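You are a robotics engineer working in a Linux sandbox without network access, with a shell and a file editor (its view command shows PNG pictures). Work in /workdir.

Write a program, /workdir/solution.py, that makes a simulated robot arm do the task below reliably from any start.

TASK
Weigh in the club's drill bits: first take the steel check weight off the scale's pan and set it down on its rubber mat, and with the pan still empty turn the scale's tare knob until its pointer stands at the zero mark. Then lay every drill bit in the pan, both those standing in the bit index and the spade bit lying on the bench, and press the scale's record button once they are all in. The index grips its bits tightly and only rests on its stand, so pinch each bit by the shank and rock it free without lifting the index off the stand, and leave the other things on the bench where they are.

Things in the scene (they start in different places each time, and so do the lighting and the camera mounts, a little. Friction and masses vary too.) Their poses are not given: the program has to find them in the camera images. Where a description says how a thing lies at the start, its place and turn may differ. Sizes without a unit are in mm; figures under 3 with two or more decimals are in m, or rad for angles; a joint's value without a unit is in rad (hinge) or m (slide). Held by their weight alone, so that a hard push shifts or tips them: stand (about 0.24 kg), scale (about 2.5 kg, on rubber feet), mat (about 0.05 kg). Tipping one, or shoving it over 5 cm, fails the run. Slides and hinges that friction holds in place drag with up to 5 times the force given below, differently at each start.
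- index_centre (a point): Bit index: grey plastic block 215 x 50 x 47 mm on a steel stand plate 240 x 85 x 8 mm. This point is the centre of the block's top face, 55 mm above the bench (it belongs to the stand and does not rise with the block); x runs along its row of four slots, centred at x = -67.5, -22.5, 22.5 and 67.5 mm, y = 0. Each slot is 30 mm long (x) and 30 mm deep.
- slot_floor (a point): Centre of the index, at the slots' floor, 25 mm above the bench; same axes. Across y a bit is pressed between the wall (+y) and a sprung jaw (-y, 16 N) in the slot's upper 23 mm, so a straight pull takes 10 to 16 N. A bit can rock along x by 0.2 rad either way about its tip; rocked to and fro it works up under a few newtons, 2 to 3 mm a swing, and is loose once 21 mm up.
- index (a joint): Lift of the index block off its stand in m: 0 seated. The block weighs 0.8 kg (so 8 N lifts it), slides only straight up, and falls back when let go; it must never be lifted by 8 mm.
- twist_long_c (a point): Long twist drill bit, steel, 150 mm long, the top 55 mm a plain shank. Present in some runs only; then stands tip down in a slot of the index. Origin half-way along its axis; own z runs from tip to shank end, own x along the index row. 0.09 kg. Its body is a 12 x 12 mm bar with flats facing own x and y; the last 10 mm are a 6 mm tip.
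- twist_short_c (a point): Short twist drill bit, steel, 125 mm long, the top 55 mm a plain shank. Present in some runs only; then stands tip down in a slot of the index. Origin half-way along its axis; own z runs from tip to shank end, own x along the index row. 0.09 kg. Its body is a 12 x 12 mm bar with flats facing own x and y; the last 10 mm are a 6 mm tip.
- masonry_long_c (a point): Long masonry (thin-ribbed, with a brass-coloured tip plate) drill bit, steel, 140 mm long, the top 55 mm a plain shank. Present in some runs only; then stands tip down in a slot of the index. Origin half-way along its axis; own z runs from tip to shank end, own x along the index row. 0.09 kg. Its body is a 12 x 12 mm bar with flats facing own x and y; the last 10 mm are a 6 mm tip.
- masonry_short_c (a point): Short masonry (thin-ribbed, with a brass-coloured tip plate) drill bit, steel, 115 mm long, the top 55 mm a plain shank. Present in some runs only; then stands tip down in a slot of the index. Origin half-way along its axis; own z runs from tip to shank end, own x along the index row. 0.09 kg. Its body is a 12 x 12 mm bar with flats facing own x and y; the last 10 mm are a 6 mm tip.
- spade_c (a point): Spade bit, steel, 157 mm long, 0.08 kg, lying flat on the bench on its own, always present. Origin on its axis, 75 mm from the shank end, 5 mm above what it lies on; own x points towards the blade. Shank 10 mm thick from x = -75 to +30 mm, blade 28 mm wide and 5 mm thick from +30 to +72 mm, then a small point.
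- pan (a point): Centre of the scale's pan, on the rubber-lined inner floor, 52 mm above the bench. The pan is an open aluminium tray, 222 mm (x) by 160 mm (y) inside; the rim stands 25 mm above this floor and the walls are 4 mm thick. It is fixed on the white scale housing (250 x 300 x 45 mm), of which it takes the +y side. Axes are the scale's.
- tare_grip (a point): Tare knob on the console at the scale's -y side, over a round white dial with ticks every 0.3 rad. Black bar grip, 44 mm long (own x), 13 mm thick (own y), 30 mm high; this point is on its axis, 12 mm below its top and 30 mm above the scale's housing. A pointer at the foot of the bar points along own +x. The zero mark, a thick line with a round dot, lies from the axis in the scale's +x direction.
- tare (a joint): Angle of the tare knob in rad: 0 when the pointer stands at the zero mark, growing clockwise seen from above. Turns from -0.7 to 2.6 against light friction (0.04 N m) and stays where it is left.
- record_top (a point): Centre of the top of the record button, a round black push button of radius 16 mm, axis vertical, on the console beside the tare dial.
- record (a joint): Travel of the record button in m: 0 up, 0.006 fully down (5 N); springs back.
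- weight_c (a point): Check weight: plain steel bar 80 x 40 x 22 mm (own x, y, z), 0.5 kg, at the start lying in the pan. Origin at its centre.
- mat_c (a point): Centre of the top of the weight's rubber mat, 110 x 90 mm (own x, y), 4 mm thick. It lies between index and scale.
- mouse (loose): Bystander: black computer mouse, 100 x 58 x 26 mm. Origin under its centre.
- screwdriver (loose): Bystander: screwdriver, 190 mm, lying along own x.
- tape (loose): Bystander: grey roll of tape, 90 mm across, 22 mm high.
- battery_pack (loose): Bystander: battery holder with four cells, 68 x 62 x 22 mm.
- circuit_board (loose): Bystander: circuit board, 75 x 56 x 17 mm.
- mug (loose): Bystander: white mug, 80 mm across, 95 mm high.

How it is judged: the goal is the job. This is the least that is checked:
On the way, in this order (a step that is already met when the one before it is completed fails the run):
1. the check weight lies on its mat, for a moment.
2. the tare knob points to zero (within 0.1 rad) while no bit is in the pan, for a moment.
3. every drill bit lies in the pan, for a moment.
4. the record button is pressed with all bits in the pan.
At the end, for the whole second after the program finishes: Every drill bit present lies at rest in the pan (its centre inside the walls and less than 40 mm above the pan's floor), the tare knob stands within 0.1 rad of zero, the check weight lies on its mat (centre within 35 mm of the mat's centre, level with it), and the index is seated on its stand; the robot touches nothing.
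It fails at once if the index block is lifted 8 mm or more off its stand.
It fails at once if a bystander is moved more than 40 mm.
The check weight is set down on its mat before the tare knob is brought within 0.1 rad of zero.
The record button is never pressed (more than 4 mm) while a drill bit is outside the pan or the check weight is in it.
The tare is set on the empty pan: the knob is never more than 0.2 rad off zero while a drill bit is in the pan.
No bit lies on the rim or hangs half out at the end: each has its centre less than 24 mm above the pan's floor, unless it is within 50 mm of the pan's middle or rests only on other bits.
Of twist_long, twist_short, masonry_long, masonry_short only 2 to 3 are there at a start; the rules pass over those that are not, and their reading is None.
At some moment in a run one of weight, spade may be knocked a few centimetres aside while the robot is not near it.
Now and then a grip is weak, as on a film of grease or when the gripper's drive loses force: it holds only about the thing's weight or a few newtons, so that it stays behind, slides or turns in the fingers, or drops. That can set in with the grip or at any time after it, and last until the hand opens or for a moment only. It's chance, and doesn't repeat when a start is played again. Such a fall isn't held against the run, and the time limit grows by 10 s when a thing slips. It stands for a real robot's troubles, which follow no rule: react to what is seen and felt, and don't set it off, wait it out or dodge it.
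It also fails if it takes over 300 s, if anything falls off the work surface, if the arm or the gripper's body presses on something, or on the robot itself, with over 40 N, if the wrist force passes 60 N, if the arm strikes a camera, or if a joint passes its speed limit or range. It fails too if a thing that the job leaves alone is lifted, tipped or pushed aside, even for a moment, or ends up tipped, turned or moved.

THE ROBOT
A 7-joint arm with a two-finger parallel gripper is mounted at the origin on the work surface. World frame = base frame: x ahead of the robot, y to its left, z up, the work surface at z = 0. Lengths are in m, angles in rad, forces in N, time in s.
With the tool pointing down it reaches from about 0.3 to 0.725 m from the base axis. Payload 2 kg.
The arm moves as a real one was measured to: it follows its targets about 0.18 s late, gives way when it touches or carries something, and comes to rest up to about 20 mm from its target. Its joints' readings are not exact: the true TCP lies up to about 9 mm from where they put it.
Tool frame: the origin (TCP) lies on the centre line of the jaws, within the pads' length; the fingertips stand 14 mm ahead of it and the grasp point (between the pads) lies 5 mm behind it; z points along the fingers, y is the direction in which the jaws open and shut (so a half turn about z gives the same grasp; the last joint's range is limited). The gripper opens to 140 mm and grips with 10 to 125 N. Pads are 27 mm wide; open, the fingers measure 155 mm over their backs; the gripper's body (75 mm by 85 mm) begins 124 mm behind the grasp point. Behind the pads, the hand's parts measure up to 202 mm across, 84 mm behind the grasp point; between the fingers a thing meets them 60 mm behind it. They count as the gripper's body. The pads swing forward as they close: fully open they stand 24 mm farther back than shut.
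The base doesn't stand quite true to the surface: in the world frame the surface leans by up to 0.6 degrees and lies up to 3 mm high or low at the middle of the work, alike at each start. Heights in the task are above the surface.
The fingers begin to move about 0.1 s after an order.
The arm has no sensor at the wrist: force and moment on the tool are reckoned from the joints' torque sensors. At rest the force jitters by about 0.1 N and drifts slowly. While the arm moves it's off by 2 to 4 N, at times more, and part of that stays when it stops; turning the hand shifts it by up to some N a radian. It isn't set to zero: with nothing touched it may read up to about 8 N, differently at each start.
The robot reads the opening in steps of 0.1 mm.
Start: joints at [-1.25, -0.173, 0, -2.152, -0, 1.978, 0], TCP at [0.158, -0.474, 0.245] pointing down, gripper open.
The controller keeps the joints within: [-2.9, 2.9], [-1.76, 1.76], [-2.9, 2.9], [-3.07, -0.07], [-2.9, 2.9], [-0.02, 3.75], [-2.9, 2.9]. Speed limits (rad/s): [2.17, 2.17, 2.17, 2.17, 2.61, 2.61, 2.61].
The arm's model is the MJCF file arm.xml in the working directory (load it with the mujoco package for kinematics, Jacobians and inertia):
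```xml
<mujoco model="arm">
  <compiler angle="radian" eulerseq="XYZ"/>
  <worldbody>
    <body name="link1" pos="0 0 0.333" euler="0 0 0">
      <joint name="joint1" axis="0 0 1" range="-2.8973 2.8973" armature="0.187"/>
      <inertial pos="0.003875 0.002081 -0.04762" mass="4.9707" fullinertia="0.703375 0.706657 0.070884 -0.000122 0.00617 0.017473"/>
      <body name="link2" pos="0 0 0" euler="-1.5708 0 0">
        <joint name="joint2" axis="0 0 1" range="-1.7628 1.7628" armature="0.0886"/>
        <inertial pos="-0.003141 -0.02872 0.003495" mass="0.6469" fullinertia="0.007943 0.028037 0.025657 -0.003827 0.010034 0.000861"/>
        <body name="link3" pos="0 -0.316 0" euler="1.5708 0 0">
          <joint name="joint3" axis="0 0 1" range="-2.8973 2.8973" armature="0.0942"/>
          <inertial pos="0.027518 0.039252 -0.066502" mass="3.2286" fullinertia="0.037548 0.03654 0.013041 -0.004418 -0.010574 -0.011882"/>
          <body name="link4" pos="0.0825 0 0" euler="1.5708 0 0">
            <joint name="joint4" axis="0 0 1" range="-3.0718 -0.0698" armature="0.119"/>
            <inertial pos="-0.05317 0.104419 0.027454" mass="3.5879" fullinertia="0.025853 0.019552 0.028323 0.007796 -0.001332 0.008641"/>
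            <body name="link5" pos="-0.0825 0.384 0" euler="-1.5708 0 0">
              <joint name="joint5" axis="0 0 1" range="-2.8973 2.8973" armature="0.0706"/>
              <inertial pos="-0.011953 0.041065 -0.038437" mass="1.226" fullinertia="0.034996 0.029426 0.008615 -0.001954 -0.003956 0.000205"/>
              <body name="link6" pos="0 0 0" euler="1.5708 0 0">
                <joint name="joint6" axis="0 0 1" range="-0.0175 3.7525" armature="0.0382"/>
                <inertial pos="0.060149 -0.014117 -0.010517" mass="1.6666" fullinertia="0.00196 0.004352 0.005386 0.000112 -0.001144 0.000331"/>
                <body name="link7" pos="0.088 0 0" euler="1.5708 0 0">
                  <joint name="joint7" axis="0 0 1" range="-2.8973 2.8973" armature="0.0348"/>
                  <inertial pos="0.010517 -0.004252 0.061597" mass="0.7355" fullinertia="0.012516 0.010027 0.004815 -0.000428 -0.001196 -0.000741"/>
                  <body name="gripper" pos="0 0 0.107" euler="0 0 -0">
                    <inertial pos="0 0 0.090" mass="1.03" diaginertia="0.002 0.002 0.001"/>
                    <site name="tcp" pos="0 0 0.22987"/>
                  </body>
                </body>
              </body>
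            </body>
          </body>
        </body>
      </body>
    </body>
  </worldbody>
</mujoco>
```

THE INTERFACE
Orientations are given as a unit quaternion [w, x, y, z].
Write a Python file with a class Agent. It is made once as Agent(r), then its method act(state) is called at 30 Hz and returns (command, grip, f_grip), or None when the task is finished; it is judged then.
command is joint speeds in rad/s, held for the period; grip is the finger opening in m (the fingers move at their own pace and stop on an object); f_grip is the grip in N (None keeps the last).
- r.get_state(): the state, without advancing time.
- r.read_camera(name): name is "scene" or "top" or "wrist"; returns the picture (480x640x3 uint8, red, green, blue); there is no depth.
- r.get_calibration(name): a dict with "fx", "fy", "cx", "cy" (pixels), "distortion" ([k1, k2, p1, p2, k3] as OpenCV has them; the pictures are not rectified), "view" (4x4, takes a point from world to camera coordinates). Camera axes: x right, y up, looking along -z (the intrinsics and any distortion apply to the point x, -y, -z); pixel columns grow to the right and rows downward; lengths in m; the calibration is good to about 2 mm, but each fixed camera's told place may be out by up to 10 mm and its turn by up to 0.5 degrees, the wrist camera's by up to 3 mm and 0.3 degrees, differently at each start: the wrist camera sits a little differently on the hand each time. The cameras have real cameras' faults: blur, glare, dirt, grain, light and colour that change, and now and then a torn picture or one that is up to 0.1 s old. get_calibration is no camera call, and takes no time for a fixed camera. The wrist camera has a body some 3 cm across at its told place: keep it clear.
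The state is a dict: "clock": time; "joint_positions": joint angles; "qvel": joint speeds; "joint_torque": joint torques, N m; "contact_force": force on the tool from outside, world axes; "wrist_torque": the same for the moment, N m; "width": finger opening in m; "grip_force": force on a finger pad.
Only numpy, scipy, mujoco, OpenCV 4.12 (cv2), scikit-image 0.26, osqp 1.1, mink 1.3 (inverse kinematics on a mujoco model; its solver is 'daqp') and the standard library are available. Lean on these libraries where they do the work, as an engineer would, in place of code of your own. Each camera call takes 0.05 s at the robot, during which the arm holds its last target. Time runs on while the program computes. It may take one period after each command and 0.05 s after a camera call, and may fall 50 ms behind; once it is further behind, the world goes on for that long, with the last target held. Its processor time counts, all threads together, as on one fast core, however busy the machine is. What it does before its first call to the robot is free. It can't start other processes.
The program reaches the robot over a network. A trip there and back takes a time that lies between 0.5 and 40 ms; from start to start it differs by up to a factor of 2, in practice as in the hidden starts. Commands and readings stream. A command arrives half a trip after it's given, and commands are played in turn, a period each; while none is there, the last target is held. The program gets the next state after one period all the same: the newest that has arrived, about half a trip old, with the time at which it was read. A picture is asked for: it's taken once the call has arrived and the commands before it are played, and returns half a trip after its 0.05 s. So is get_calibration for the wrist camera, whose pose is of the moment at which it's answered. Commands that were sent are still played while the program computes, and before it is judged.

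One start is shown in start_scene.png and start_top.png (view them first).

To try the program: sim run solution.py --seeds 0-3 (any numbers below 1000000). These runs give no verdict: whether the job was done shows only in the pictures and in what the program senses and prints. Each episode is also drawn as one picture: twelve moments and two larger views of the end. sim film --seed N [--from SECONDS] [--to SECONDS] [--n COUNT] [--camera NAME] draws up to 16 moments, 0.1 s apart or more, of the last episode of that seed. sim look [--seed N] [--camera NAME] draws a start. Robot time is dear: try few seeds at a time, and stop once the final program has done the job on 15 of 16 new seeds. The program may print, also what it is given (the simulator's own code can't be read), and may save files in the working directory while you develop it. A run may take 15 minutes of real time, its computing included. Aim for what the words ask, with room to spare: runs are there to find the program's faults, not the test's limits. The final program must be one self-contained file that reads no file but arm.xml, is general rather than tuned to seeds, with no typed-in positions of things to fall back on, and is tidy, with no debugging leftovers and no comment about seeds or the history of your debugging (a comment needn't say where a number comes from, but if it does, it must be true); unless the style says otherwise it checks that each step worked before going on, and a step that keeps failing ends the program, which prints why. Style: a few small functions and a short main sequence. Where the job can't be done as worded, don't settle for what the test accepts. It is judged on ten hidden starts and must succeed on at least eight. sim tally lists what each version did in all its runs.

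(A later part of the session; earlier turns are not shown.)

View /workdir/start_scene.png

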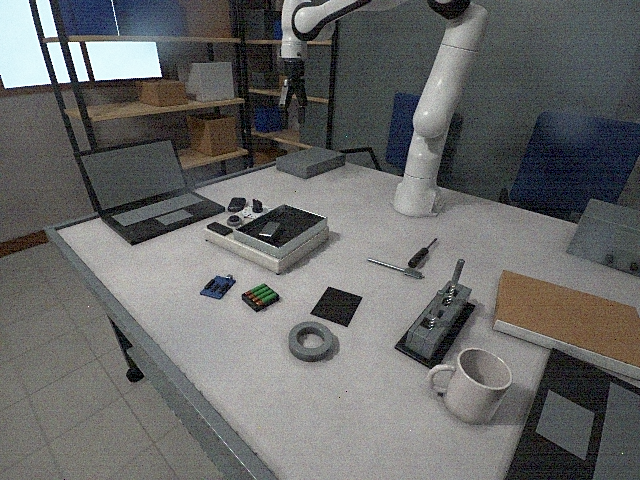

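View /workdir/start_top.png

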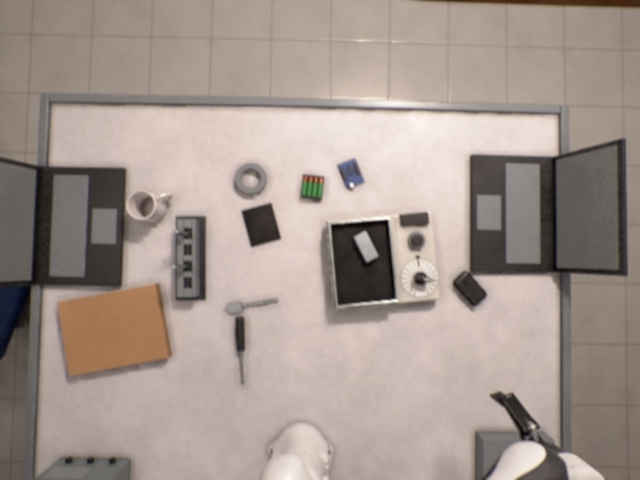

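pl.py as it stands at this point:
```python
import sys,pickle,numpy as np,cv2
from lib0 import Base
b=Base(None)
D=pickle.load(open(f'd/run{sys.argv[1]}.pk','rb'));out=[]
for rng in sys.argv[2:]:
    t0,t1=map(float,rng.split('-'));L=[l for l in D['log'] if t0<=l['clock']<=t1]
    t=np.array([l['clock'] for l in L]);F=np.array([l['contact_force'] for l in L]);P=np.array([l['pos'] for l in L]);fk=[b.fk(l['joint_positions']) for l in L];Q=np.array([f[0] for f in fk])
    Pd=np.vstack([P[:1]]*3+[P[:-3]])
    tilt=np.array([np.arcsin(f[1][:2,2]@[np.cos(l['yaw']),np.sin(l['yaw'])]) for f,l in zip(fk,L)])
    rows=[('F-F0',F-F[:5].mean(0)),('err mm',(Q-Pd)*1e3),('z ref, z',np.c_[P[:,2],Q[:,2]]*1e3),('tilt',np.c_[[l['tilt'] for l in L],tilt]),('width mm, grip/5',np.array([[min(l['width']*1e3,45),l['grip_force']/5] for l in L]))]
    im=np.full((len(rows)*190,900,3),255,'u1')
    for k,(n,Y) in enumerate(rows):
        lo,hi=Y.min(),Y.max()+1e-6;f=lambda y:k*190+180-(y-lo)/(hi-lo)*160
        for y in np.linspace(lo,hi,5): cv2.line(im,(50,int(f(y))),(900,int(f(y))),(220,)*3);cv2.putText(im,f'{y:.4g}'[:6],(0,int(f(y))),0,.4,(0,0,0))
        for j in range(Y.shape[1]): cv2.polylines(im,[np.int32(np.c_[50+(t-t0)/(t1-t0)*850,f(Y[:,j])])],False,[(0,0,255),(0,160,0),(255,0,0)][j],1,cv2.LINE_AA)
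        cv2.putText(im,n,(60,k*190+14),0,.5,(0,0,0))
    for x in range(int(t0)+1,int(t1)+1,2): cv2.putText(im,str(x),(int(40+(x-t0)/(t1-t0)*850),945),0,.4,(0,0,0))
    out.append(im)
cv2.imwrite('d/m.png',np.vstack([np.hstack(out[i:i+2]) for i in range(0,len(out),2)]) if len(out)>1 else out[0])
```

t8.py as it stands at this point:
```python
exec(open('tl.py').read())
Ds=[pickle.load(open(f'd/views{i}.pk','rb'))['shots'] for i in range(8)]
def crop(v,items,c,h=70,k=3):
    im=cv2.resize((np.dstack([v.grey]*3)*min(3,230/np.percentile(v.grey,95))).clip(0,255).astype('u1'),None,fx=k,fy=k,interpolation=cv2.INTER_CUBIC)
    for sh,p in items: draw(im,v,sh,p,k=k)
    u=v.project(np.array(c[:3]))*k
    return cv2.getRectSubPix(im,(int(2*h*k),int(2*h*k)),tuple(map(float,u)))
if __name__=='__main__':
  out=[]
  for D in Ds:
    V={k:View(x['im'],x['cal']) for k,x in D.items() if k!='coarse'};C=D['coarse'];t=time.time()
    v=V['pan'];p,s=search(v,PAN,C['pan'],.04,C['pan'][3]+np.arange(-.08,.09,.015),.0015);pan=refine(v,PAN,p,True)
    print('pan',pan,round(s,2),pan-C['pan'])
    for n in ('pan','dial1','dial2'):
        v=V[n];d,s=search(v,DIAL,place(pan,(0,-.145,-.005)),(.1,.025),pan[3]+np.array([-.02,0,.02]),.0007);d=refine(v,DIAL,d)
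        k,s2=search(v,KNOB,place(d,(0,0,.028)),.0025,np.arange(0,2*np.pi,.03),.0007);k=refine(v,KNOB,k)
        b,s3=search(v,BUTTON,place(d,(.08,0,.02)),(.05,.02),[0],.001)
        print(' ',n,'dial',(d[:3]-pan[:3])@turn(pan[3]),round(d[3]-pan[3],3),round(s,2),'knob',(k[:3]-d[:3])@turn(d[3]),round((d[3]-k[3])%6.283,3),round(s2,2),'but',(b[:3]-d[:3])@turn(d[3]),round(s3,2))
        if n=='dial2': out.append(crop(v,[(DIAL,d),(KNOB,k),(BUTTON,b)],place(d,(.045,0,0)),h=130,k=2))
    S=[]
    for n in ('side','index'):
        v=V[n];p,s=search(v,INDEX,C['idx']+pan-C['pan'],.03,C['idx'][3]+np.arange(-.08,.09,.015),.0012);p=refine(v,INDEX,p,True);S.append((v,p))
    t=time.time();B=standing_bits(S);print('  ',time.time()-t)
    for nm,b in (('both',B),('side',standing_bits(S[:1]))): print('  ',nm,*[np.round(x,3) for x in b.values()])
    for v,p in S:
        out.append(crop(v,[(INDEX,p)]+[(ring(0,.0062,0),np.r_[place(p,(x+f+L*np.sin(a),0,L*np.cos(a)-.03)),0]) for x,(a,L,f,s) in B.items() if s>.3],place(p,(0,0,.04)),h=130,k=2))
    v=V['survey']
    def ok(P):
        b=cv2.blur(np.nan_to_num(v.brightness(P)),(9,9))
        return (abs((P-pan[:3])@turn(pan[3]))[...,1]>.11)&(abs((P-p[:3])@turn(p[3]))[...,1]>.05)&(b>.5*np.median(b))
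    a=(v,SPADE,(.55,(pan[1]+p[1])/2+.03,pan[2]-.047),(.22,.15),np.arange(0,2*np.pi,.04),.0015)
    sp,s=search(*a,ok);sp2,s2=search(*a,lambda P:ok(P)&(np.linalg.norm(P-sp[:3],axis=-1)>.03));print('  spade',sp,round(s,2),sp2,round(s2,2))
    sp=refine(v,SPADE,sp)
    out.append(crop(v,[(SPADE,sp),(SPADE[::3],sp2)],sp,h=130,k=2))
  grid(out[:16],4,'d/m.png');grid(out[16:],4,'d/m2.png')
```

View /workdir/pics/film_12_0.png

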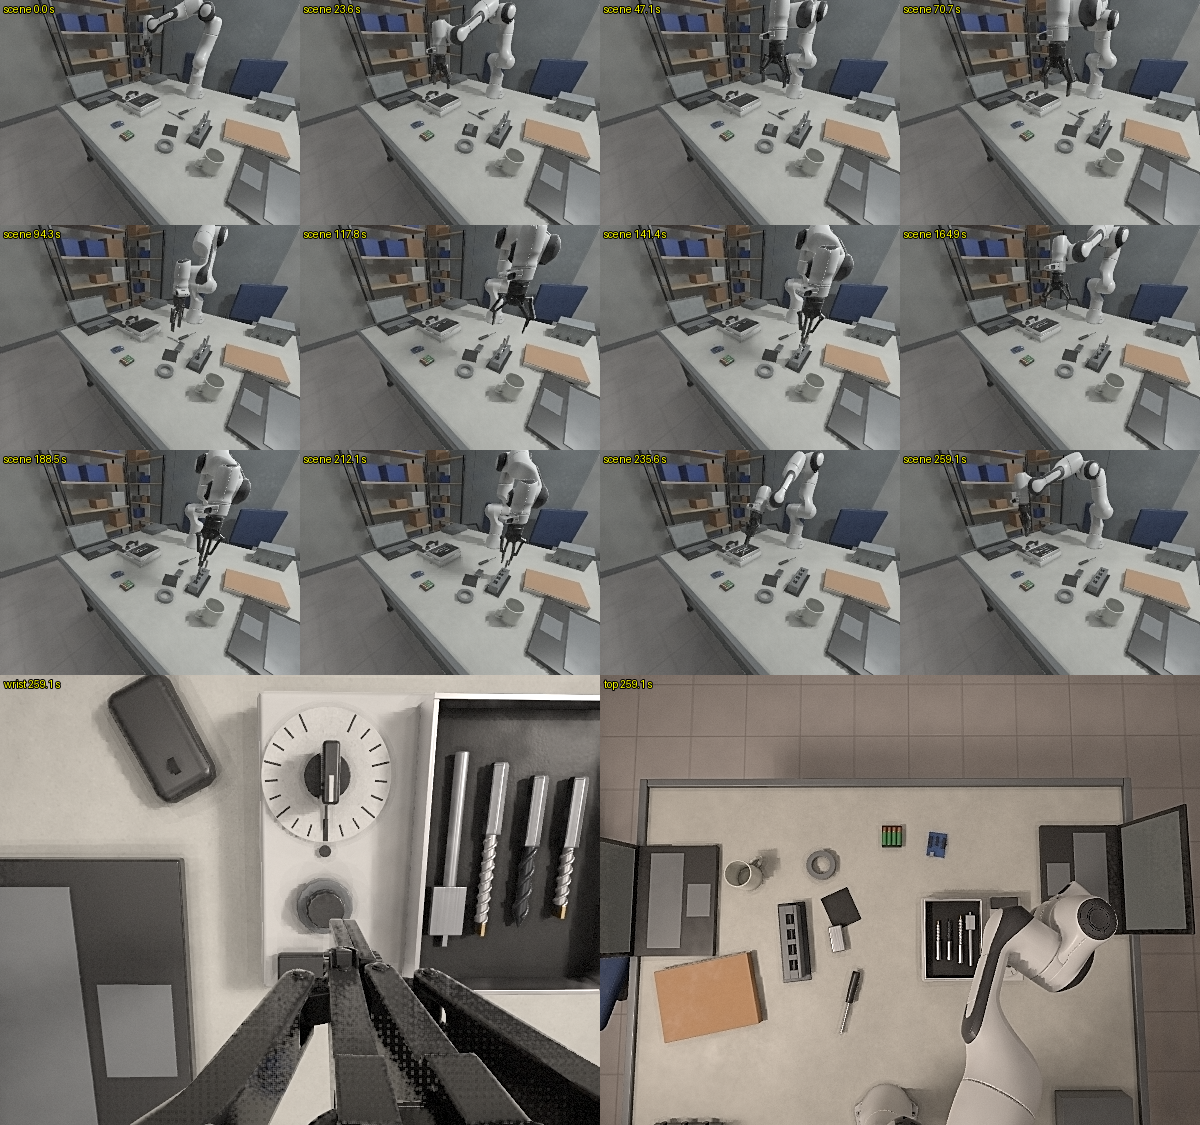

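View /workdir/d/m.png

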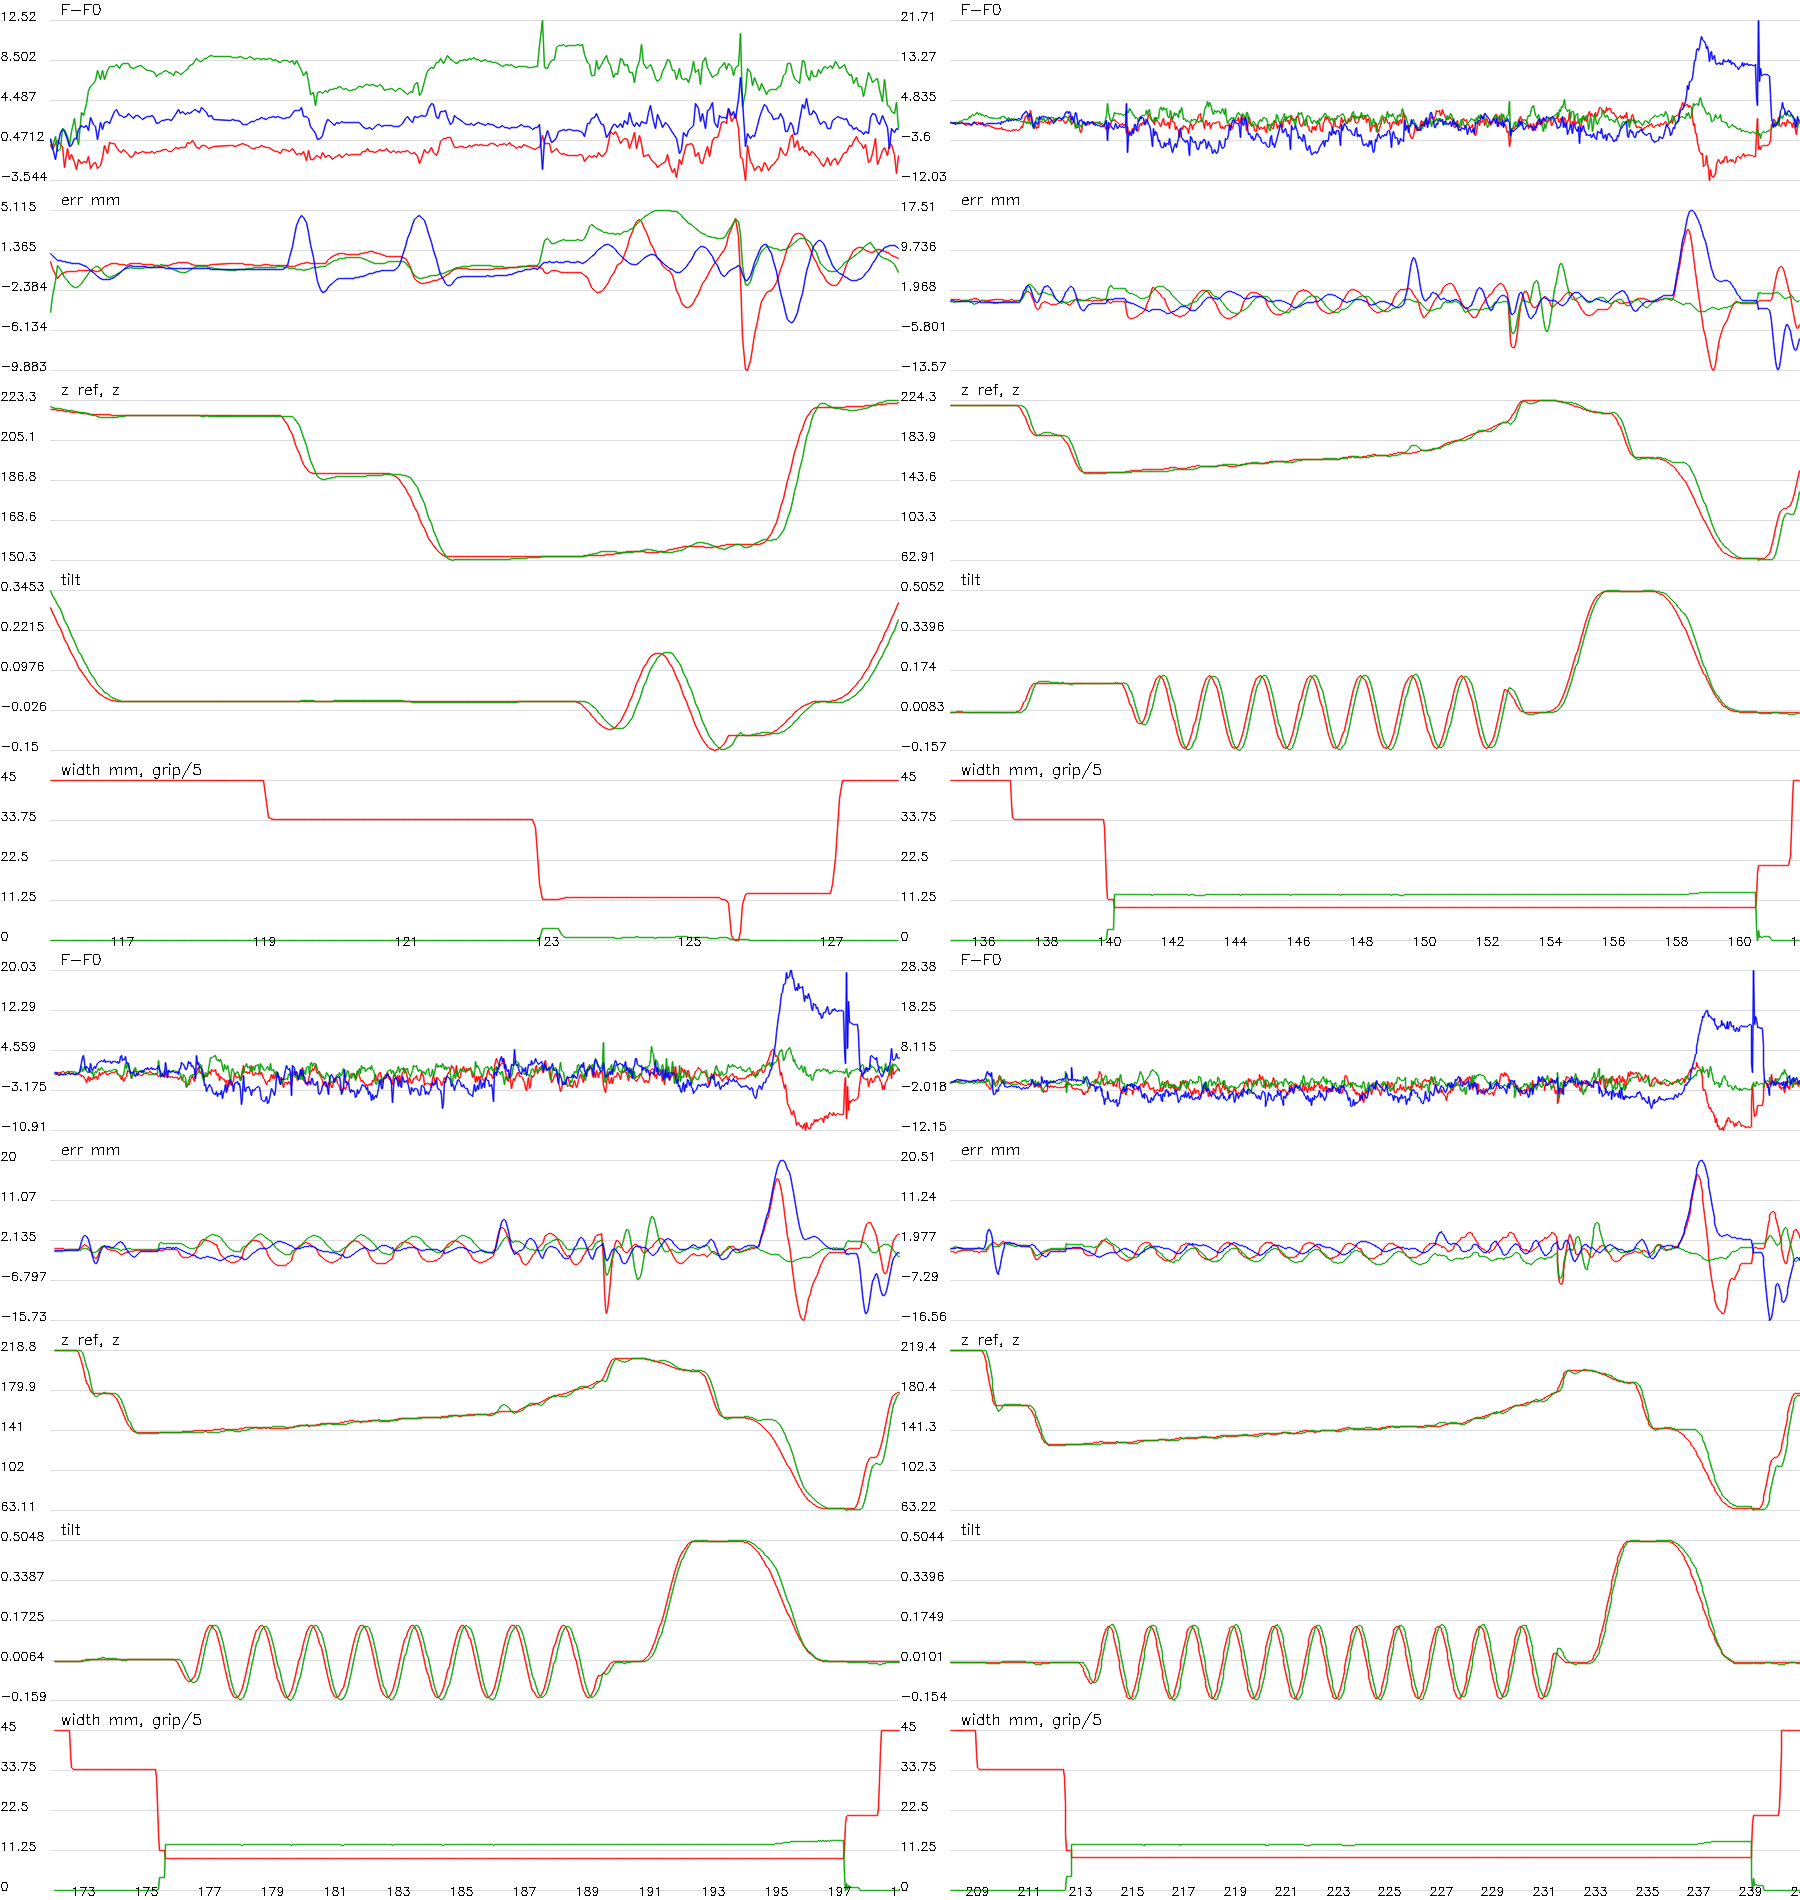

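```bash
cd /workdir; sim tally | tail -2; cat > t9.py <<'E'
exec(open('tl.py').read())
import sys
D=pickle.load(open(f'd/run{sys.argv[1]}.pk','rb'))
S=[s for s in D['shots'] if float(sys.argv[2])<=s['t']<=float(sys.argv[3])]
k=float(sys.argv[4]) if len(sys.argv)>4 else .6
grid([cv2.putText(cv2.resize(np.dstack([(s['im']*min(3,240/np.percentile(s['im'],98))).clip(0,255).astype('u1')]*3),None,fx=k,fy=k,interpolation=cv2.INTER_AREA),f"{s['t']:.1f}",(5,20),0,.6,(255,0,0),2) for s in S],int(3/k),'d/m.png')
E
python t9.py 0 15 210; cat > t10.py <<'E'
exec(open('t8.py').read().split("if __name__")[0])
D=pickle.load(open('d/run0.pk','rb'));out=[]
for t,g,(x,a,L) in [(118,(.5012,.2811,.0514,.08),(.0225,0,.142)),(136,(.5011,.2802,.0537,.068),(.0225,-.12,.142)),(172,(.5011,.2756,.0538,.084),(.0675,-.01,.128)),(208,(.5005,.275,.0543,.079),(-.0675,0,.116))]:
    s=min(D['shots'],key=lambda s:abs(s['t']-t));v=View(s['im'][...,None],s['cal']);p=refine(v,INDEX,np.array(g),True);print(s['t'],p)
    c=np.r_[place(p,(x+L*np.sin(a),0,L*np.cos(a)-.03)),p[3]]
    out.append(crop(v,[(INDEX,p),(ring(0,.006,0),c)],c,h=80,k=3))
grid(out,4,'d/m2.png')
E
python t10.py
```

View /workdir/d/m.png

View /workdir/d/m2.png

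```text
version 4, dev.py: 1 runs, on seeds 0; peak wrist force 22 N, highest fall 0 mm, largest shift of a thing to be left alone 0 mm
The program as it stands hasn't run.
118.3083 [0.5011 0.2819 0.0536 0.0883]
136.2083 [0.5011 0.2807 0.0538 0.0843]
171.85 [0.5005 0.275  0.0543 0.079 ]
208.2917 [0.5006 0.2745 0.0552 0.0782]
```

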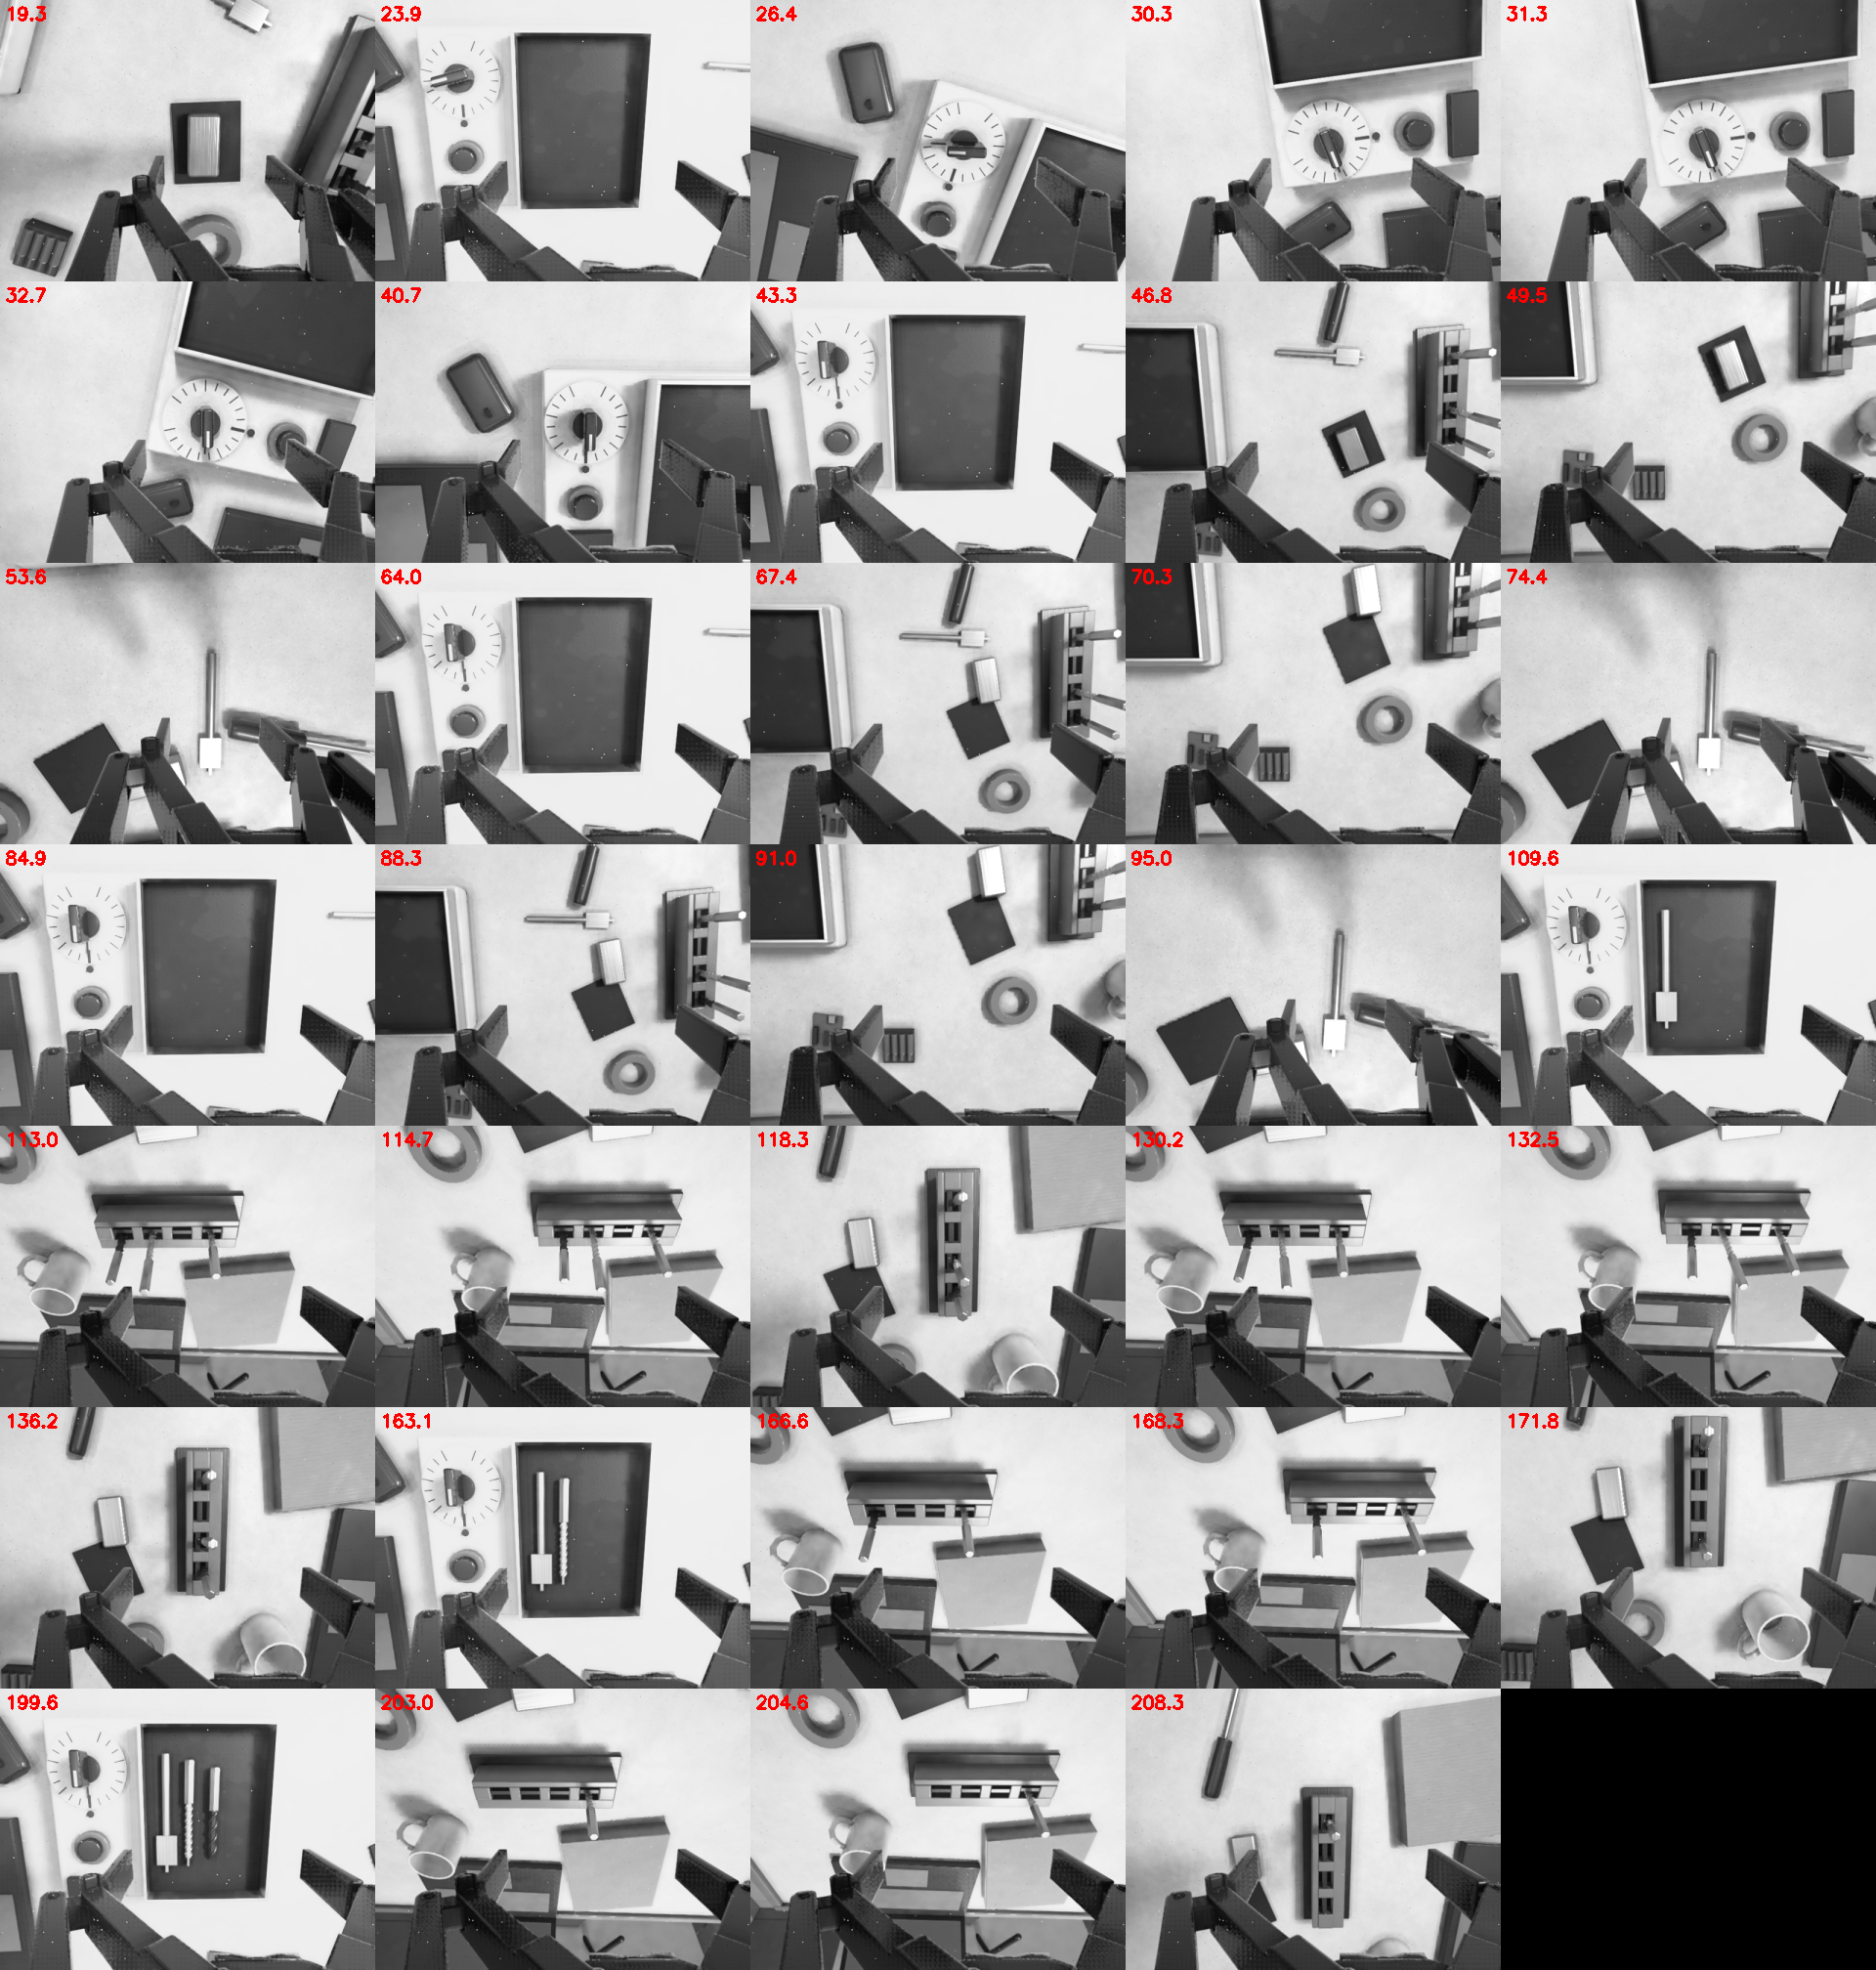

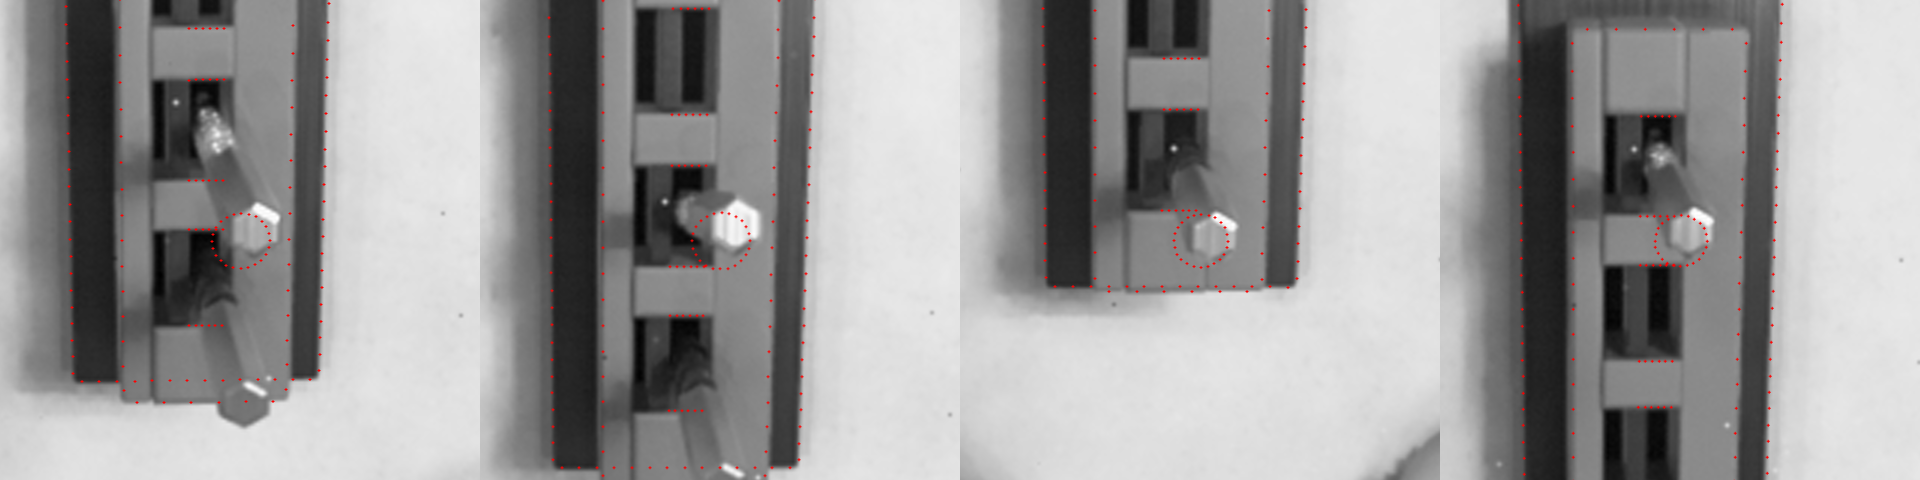

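```bash
cd /workdir; python pl.py 0 95-108 251-258
```

View /workdir/d/m.png

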